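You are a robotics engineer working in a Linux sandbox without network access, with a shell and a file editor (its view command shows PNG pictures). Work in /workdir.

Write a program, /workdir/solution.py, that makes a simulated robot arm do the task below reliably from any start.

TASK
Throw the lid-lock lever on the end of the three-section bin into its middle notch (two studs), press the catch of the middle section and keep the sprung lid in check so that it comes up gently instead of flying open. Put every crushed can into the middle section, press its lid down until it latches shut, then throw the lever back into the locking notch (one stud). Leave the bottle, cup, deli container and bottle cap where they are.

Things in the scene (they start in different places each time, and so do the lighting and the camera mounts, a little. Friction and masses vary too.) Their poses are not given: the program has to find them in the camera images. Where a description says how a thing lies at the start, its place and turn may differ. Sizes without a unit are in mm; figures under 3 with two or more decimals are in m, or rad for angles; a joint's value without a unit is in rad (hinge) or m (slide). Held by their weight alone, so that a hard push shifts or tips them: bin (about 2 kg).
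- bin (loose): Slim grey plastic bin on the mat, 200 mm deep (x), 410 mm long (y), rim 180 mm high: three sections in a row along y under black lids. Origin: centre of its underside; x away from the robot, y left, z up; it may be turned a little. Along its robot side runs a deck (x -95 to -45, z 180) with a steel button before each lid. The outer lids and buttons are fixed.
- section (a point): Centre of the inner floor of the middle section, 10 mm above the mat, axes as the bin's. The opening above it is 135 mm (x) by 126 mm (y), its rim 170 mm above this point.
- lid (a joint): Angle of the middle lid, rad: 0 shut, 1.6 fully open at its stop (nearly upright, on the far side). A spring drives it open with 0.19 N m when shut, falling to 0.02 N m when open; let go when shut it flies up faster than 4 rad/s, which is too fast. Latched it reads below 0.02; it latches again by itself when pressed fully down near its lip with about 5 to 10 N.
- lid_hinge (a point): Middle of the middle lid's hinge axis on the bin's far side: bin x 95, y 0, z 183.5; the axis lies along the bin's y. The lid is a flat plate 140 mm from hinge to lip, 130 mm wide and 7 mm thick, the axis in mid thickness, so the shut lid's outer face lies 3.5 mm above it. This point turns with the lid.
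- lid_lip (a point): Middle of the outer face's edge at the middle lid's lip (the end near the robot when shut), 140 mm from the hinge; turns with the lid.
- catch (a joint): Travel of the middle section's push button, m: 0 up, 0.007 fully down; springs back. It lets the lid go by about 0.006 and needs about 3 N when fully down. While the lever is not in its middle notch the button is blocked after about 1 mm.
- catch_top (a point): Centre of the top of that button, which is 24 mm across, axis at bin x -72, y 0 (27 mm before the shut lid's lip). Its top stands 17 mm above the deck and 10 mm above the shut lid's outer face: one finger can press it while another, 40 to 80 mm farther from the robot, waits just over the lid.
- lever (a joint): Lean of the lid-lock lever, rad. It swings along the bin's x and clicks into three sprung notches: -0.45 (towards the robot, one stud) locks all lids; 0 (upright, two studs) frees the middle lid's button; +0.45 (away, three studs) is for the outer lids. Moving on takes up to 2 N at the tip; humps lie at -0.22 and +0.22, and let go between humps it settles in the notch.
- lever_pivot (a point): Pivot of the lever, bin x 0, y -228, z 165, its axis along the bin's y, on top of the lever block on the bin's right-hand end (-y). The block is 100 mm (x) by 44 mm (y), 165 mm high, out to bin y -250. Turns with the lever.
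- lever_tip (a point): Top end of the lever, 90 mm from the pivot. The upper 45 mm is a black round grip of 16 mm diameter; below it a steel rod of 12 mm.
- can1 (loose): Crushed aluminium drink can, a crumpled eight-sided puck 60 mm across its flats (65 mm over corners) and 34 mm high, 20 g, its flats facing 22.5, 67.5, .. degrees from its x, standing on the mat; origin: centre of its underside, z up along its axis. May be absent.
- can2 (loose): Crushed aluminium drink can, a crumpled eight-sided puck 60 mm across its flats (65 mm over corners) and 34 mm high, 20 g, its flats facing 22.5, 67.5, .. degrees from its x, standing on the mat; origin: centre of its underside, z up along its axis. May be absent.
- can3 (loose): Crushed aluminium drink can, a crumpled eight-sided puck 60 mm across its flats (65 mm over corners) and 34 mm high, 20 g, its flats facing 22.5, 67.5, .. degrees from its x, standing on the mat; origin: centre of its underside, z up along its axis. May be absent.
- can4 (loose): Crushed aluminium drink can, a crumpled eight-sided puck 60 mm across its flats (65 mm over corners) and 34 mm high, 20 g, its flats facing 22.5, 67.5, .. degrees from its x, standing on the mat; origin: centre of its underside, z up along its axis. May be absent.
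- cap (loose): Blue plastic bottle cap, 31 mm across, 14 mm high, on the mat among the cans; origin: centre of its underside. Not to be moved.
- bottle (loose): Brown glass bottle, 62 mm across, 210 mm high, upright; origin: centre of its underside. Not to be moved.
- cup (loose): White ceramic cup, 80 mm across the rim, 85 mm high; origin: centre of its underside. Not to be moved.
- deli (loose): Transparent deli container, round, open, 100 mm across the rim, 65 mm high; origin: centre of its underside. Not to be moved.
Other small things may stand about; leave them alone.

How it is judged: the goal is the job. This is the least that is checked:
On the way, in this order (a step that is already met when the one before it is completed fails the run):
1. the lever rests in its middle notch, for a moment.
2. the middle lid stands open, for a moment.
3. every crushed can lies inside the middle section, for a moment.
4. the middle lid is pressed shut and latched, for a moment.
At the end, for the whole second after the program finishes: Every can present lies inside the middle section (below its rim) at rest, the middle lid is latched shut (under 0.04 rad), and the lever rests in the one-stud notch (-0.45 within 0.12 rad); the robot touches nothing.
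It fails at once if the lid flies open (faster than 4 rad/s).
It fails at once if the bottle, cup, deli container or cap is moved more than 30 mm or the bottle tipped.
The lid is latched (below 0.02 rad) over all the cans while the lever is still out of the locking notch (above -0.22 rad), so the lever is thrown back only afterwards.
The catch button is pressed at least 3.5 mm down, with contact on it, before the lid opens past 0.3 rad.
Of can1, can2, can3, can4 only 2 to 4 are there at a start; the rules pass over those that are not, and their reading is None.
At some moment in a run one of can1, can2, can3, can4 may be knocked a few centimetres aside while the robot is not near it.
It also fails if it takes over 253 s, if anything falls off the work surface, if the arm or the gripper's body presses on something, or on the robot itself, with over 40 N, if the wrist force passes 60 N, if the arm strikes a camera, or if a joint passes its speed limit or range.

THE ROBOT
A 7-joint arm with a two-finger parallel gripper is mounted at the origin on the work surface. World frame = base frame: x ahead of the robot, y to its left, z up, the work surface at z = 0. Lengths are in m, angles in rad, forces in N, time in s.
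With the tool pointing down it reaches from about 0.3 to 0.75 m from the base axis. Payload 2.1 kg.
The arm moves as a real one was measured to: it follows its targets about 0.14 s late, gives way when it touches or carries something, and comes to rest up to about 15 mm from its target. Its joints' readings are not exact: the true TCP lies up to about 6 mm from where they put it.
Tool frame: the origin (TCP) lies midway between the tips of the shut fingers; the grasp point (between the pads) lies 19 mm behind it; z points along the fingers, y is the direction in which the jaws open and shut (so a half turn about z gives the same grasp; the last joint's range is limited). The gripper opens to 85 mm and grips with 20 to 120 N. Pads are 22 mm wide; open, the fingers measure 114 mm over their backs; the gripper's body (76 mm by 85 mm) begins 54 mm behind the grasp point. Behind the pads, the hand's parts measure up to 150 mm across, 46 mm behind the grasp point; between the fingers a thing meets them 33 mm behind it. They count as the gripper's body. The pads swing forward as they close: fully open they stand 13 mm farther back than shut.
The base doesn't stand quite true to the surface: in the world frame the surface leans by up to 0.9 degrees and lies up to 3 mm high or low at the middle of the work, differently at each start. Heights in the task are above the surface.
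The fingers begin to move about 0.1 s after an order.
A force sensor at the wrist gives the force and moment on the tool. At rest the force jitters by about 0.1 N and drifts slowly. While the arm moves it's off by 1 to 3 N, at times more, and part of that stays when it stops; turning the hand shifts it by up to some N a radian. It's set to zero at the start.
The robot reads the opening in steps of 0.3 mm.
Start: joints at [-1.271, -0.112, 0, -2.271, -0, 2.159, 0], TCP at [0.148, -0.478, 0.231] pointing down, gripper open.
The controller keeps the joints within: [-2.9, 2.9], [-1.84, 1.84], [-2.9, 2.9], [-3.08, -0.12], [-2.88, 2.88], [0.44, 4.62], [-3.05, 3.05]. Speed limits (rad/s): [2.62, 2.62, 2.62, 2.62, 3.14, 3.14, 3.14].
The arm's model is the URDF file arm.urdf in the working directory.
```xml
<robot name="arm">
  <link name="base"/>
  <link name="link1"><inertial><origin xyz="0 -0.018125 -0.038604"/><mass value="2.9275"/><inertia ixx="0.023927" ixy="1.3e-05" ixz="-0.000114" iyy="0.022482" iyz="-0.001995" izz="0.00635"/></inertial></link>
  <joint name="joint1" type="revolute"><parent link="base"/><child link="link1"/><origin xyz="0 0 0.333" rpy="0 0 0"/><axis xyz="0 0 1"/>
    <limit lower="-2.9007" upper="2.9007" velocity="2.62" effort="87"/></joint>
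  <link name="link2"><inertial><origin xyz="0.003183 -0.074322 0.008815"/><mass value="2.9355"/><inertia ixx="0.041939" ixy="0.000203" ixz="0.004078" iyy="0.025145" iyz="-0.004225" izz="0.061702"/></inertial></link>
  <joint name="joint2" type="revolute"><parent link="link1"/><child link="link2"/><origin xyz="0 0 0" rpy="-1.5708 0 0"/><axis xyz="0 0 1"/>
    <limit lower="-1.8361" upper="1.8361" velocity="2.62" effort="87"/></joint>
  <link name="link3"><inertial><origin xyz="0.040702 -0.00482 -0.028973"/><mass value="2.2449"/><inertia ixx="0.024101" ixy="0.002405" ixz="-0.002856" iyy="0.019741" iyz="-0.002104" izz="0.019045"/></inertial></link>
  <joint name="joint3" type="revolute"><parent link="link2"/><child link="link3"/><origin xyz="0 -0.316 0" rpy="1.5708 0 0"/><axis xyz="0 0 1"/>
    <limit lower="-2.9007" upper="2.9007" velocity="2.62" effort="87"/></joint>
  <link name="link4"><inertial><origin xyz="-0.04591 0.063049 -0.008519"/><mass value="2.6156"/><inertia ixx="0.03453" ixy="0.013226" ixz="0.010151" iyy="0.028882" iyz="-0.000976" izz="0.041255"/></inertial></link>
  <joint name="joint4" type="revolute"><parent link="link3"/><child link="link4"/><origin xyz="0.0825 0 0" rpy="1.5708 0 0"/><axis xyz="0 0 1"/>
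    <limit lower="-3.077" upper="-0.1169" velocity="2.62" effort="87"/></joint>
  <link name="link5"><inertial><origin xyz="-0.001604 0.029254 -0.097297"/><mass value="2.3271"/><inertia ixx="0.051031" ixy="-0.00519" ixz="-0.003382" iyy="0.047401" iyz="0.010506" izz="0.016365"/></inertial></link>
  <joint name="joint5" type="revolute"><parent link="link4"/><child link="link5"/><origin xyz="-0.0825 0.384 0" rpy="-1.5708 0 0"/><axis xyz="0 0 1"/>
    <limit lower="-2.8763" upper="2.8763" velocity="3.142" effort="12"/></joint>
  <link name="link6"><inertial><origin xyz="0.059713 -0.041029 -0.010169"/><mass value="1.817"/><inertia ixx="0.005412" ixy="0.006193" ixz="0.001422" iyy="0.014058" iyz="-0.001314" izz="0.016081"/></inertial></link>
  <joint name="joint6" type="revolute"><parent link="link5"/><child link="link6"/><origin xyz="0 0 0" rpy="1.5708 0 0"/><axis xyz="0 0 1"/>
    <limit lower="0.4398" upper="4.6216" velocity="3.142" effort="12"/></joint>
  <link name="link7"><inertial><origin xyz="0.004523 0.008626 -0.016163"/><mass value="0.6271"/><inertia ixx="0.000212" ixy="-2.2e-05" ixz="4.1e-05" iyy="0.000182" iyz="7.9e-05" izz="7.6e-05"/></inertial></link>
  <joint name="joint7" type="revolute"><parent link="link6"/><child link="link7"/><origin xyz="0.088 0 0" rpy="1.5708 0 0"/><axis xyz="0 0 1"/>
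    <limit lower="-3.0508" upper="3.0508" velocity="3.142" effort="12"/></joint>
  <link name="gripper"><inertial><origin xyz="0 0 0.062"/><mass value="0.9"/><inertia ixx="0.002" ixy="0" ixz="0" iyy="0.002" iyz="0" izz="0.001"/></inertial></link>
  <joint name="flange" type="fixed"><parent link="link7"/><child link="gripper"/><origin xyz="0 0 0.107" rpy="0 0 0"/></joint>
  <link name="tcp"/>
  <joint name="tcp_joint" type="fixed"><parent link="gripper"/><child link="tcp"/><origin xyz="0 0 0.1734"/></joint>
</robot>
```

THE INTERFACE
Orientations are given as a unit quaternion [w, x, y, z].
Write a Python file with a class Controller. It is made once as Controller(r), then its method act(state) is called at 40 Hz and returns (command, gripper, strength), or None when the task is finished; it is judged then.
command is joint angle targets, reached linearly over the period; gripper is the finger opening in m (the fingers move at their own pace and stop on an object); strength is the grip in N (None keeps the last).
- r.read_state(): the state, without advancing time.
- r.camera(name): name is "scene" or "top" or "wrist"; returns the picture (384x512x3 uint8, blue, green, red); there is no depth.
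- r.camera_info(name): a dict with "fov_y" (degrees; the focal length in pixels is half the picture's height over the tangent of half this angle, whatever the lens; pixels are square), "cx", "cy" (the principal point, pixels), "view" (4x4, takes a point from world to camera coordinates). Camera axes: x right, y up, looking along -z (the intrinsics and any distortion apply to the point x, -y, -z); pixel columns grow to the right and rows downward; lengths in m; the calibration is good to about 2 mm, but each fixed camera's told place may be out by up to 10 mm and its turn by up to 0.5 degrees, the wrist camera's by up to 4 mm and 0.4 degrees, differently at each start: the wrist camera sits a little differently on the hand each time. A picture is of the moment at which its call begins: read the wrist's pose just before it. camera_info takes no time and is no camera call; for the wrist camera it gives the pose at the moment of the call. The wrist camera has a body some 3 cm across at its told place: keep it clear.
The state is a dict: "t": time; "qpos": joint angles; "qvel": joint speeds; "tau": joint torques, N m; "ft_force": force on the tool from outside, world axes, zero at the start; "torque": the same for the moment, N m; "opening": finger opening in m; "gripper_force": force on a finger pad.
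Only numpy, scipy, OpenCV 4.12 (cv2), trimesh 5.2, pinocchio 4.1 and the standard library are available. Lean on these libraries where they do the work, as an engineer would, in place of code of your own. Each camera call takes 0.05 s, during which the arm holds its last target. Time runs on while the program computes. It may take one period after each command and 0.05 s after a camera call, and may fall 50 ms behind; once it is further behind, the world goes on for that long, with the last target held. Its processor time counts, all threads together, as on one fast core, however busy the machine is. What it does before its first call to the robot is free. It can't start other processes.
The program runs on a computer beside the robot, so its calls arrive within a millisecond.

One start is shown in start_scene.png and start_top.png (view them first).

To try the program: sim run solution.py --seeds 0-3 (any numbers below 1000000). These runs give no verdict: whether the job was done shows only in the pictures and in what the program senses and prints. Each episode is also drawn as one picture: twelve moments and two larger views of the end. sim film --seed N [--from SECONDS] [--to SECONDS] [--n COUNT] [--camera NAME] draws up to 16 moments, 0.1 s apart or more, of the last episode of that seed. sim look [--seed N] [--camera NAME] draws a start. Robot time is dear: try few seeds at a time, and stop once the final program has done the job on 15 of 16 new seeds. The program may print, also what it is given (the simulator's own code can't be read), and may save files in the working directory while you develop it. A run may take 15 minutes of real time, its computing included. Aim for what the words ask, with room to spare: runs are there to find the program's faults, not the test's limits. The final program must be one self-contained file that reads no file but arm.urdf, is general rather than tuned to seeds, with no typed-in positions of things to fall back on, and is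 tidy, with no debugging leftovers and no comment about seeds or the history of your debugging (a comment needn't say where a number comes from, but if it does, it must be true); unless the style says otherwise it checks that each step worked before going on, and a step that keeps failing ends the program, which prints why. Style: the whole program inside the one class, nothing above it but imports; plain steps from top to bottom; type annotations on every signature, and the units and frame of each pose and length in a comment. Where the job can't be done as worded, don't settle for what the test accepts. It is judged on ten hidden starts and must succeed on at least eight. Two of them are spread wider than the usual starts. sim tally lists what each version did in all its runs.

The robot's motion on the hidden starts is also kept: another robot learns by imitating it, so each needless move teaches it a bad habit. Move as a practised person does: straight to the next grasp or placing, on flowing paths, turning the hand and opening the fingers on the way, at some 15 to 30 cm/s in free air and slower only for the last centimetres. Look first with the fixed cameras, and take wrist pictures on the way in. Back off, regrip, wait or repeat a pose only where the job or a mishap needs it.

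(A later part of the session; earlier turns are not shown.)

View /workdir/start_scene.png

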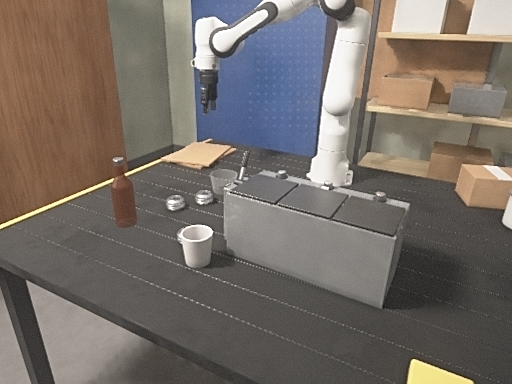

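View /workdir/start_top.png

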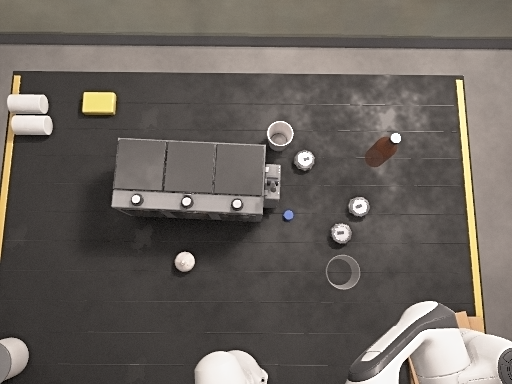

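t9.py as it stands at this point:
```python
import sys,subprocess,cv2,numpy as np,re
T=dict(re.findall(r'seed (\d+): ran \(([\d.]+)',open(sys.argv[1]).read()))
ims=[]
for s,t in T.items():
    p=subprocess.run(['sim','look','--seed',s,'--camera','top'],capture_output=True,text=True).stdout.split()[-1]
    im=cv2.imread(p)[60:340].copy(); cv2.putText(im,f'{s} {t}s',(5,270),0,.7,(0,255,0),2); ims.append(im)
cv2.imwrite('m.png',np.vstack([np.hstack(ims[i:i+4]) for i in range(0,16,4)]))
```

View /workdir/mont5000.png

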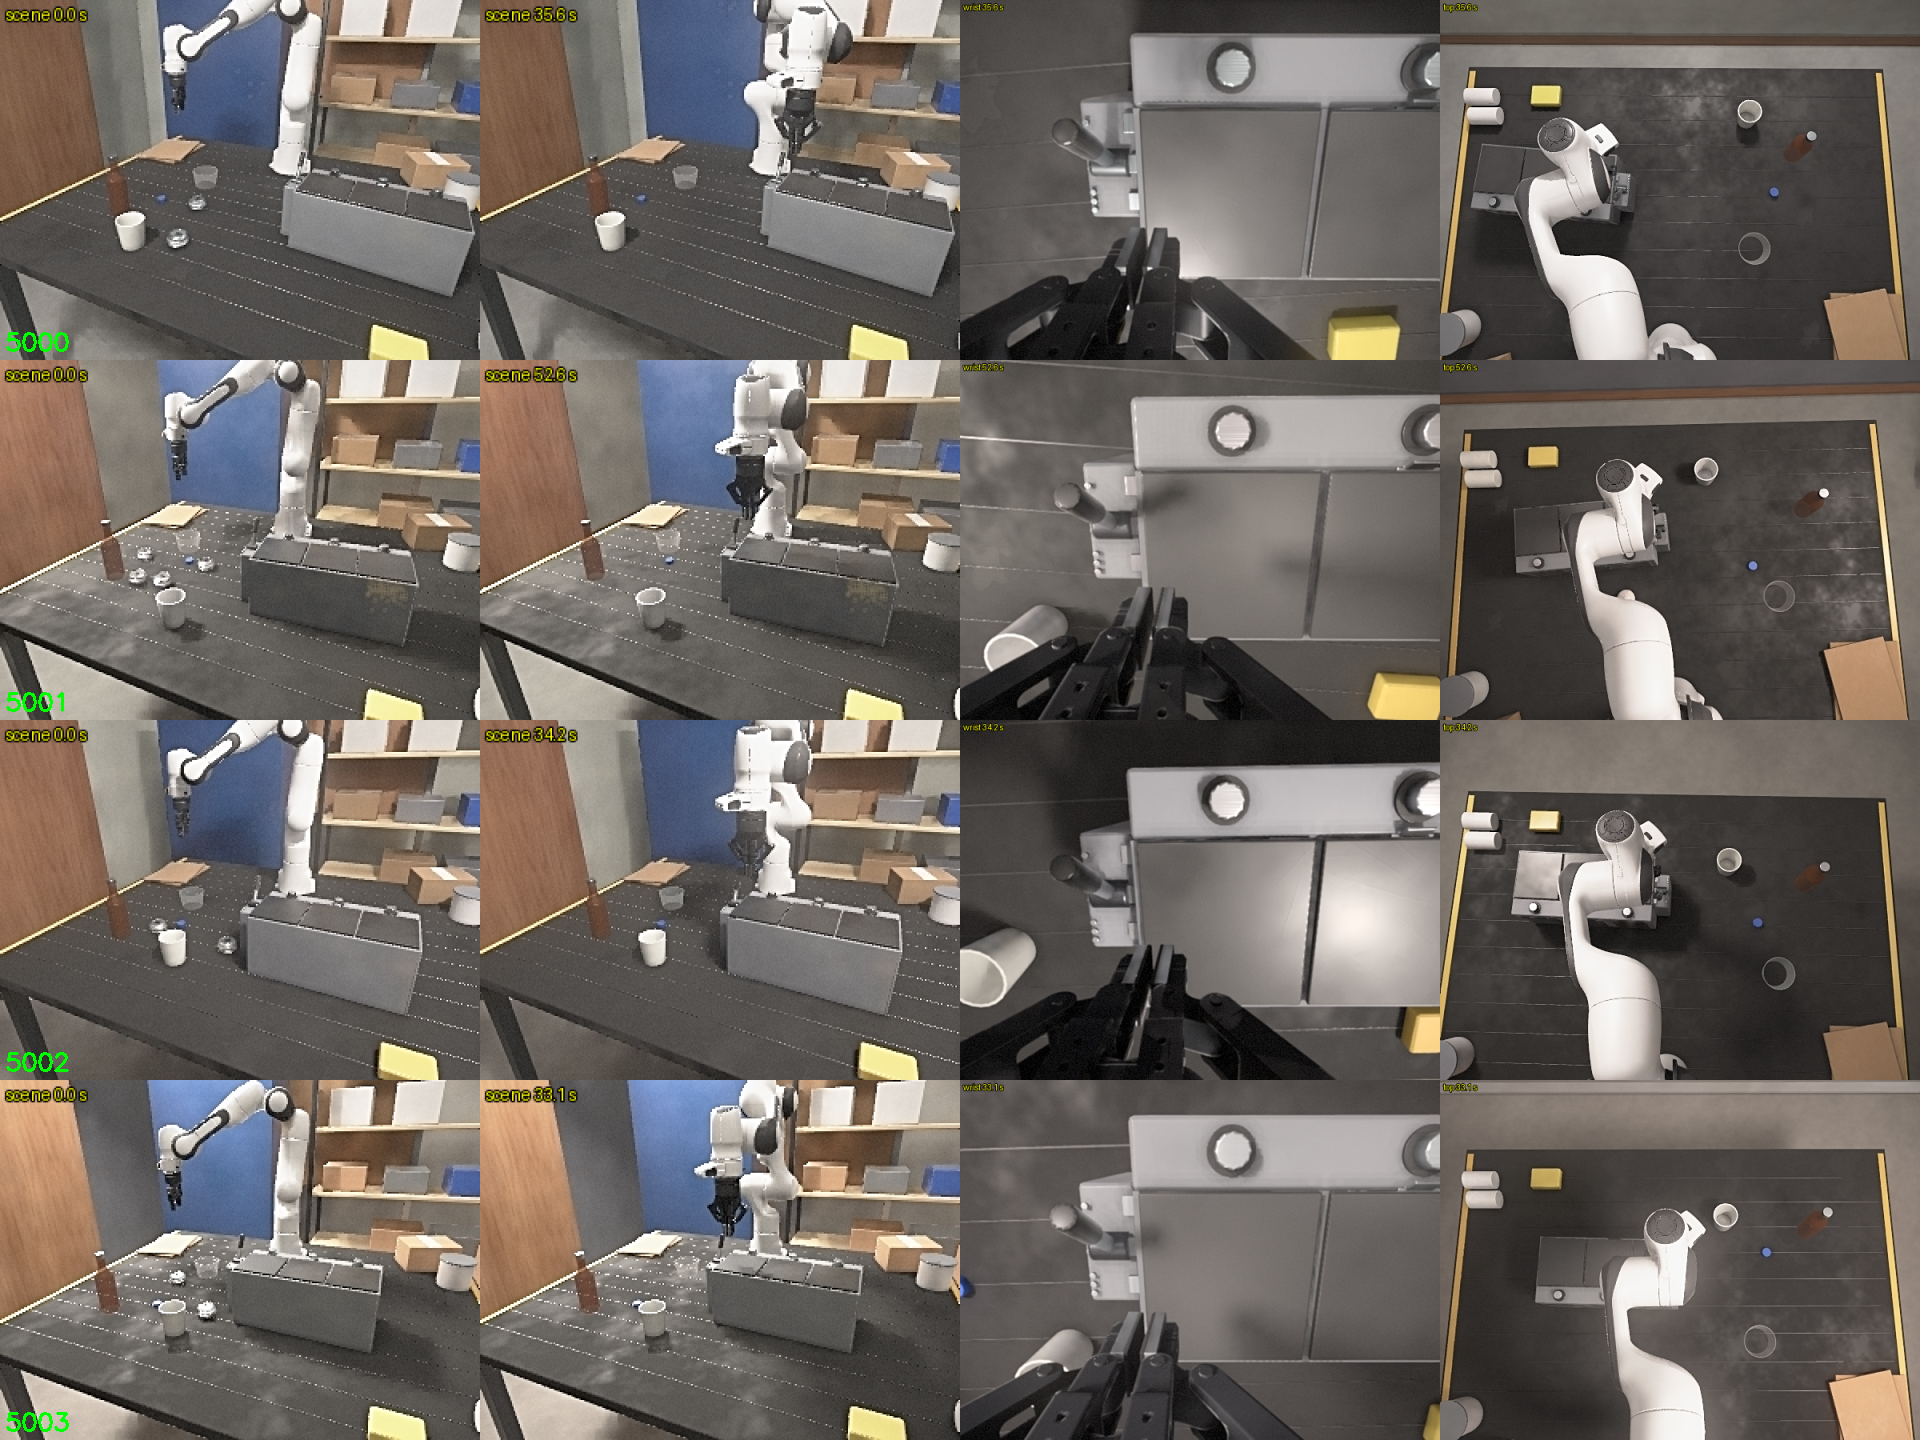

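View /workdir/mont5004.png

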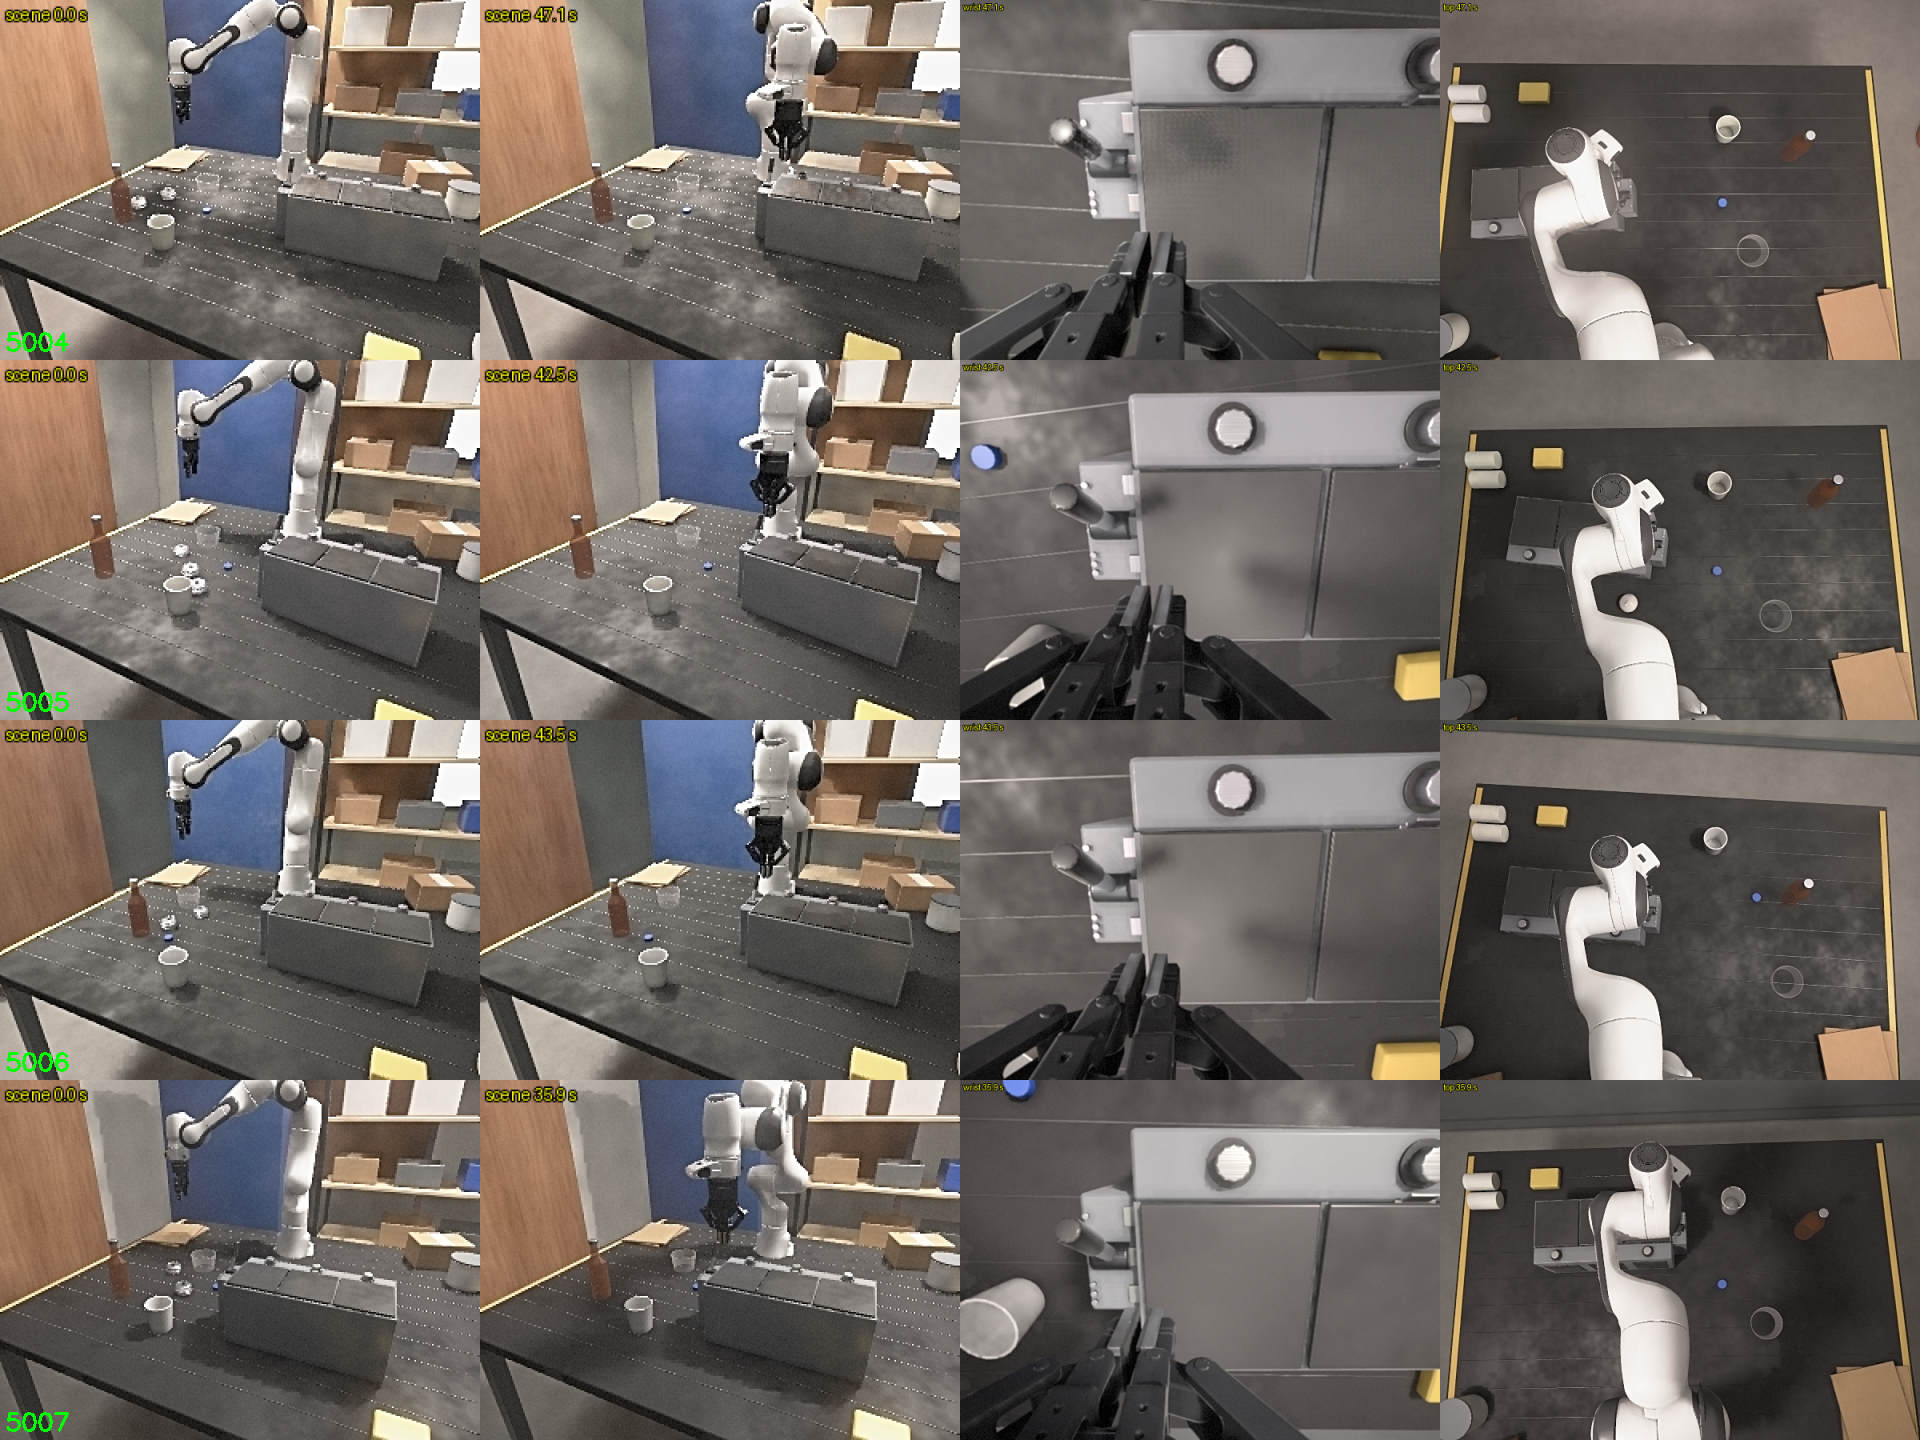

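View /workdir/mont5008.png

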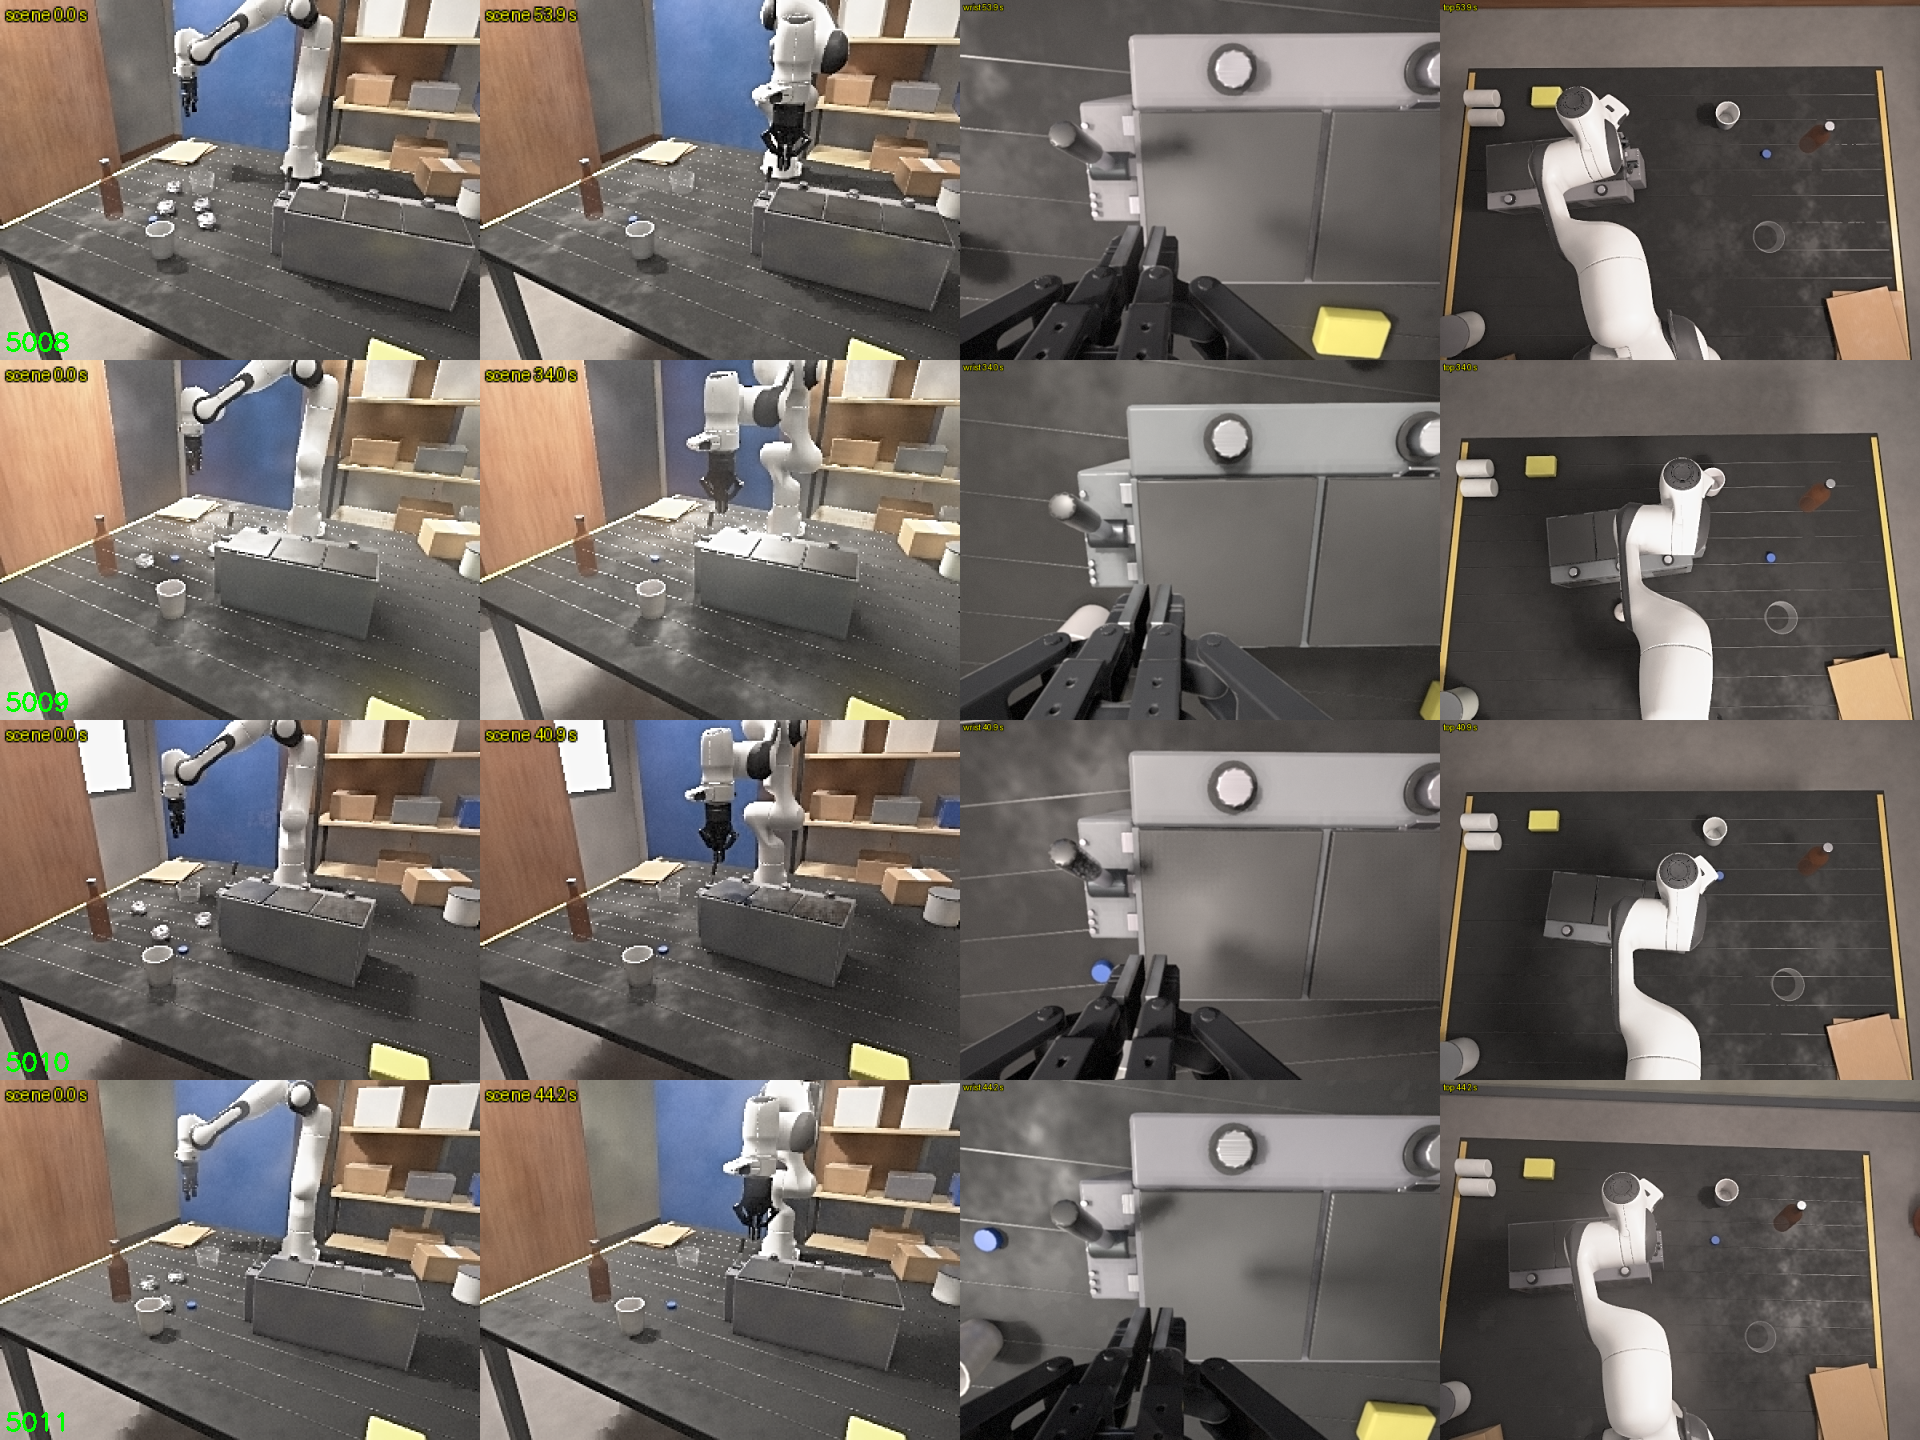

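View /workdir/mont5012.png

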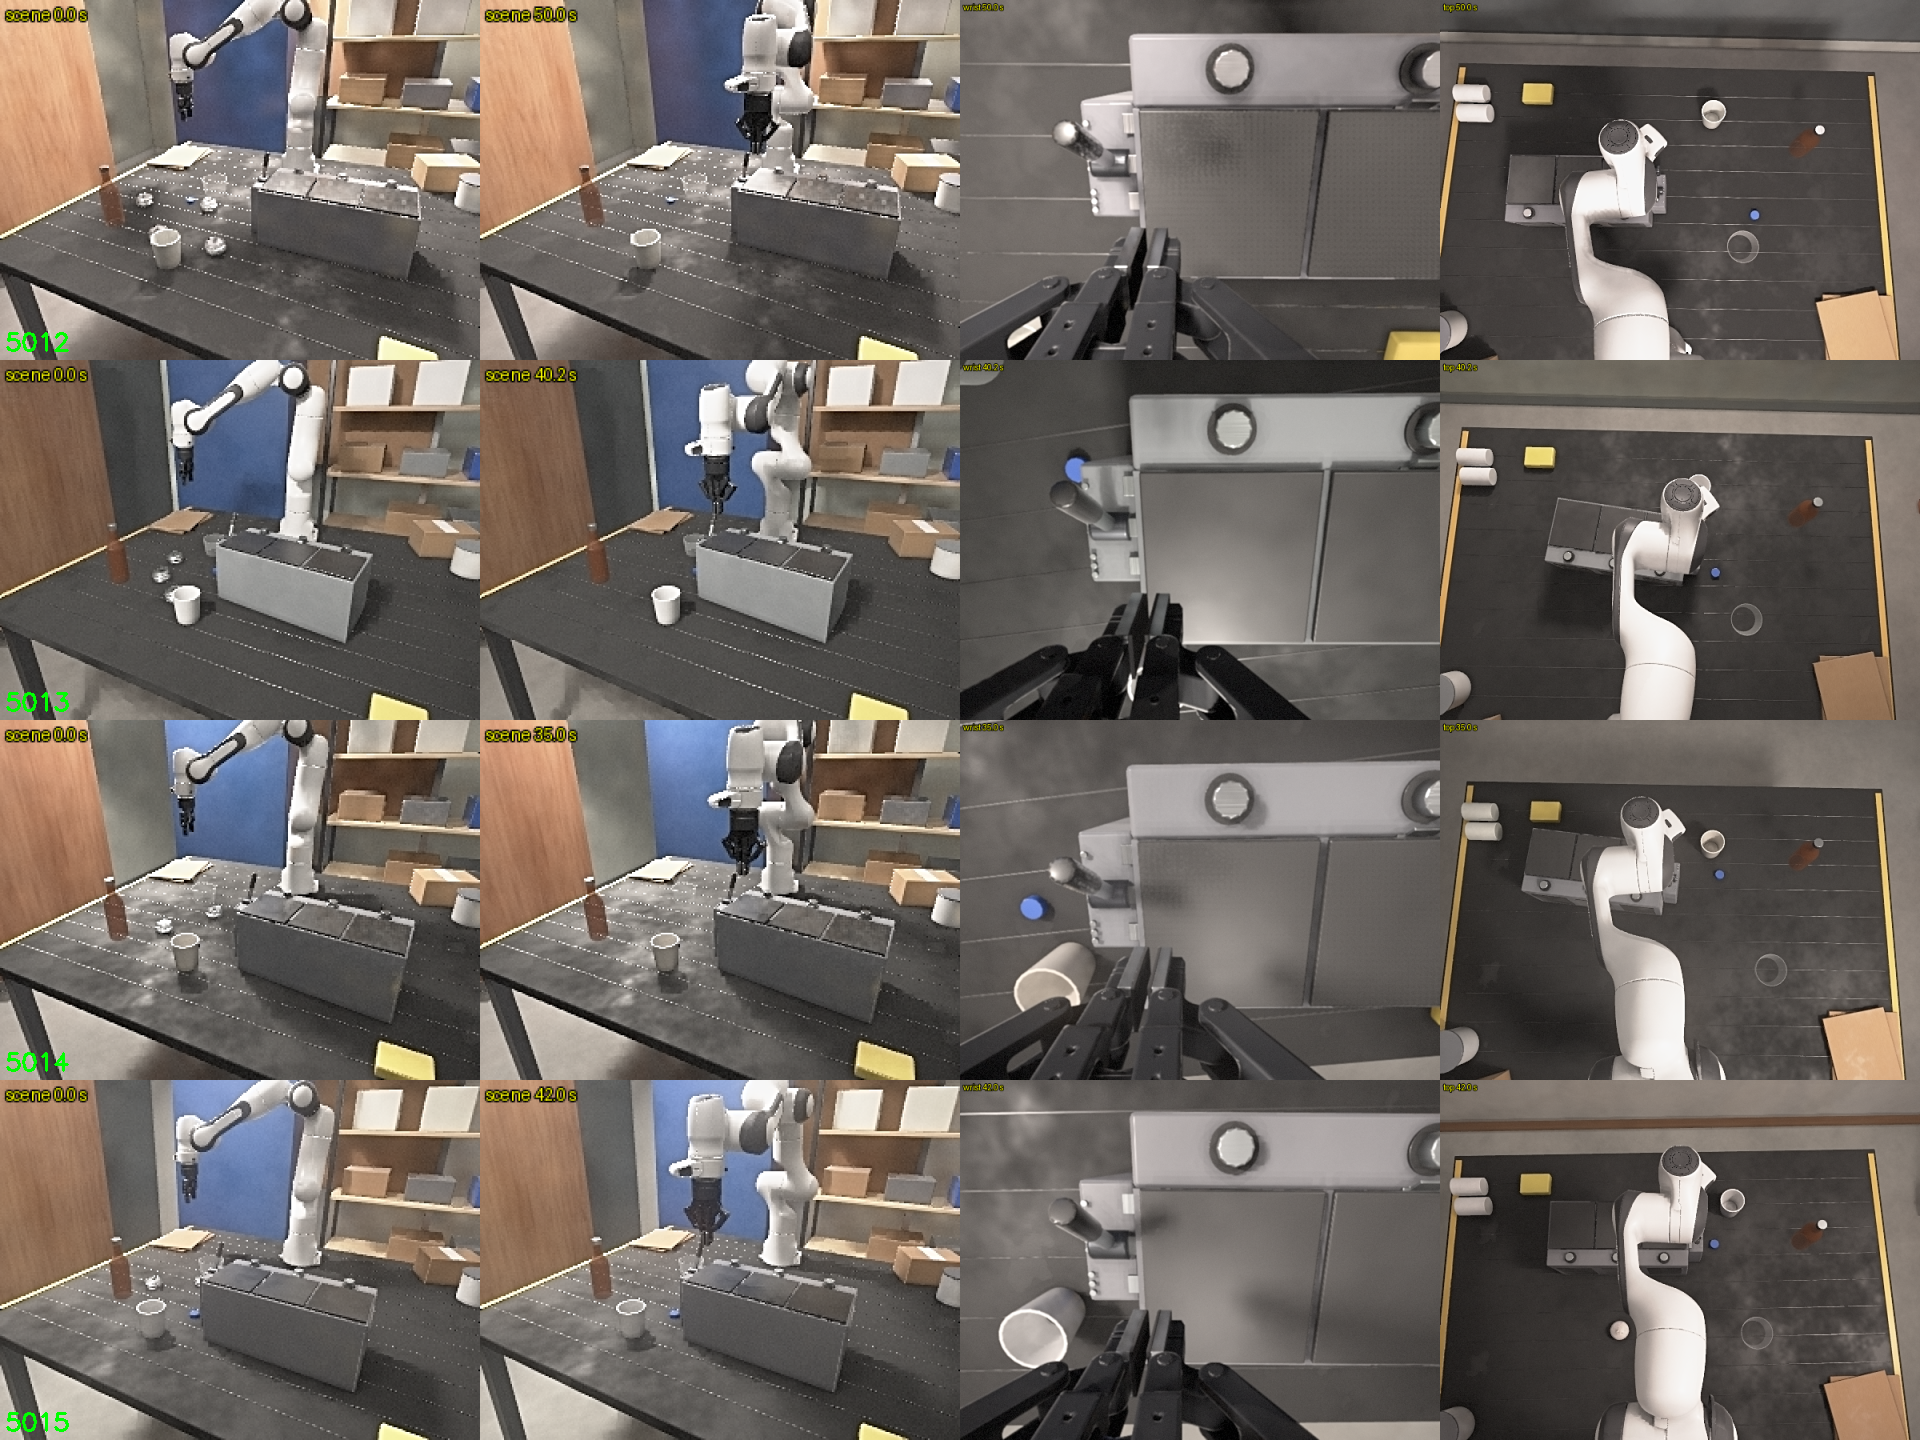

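```bash
cd /workdir; cat > t12.py <<'E'
import subprocess,cv2,numpy as np,re
T=dict(re.findall(r'seed (\d+): ran \(([\d.]+)',open('o3.txt').read()))
def film(s,a,b,n,cam):
    o=subprocess.run(['sim','film','--seed',s,'--from',f'{a:.2f}','--to',f'{b:.2f}','--n',str(n),'--camera',cam],capture_output=True,text=True).stdout
    return cv2.imread(o.split()[-1])
A=[];B=[]
for s,t in T.items():
    t=float(t); im=film(s,t-9.3,t-8.7,4,'wrist'); h,w=im.shape[:2]
    f=cv2.resize(im[:225,300:600][:170,50:260],None,fx=2.2,fy=2.2,interpolation=cv2.INTER_CUBIC); f=(255*(f/255.)**.65).astype(np.uint8)
    cv2.putText(f,s,(5,360),0,.8,(0,255,0),2); A.append(f)
    im=film(s,7.6,10.0,8,'scene'); r=np.hstack([im[i//4*225:i//4*225+225,i%4*300:i%4*300+300][40:150,150:280] for i in range(8)]); cv2.putText(r,s,(2,105),0,.5,(0,255,0),1); B.append(r)
cv2.imwrite('m0.png',np.vstack([np.hstack(A[i:i+4]) for i in range(0,16,4)]))
cv2.imwrite('m1.png',np.hstack([np.vstack(B[:8]),np.vstack(B[8:])]))
E
python3 t12.py; sim tally | tail -5; md5sum solution.py; grep -c Stopped o3.txt
```

View /workdir/m0.png

View /workdir/m1.png

```text
version 13, dev.py: 1 runs, on seeds 2012; peak wrist force 15 N, highest fall 113 mm
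version 14, solution.py: 16 runs, on seeds 4000-4015; peak wrist force 26 N, highest fall 125 mm
version 15, dev.py: 3 runs, on seeds 4000,4010,4015; peak wrist force 26 N, highest fall 121 mm
version 16, dev.py: 2 runs, on seeds 4010,4015; peak wrist force 15 N, highest fall 96 mm
version 17, solution.py as it stands: 16 runs, on seeds 5000-5015; peak wrist force 16 N, highest fall 124 mm
192a770628bf0a8ce5fd39c402fb5bb3  solution.py
0
```

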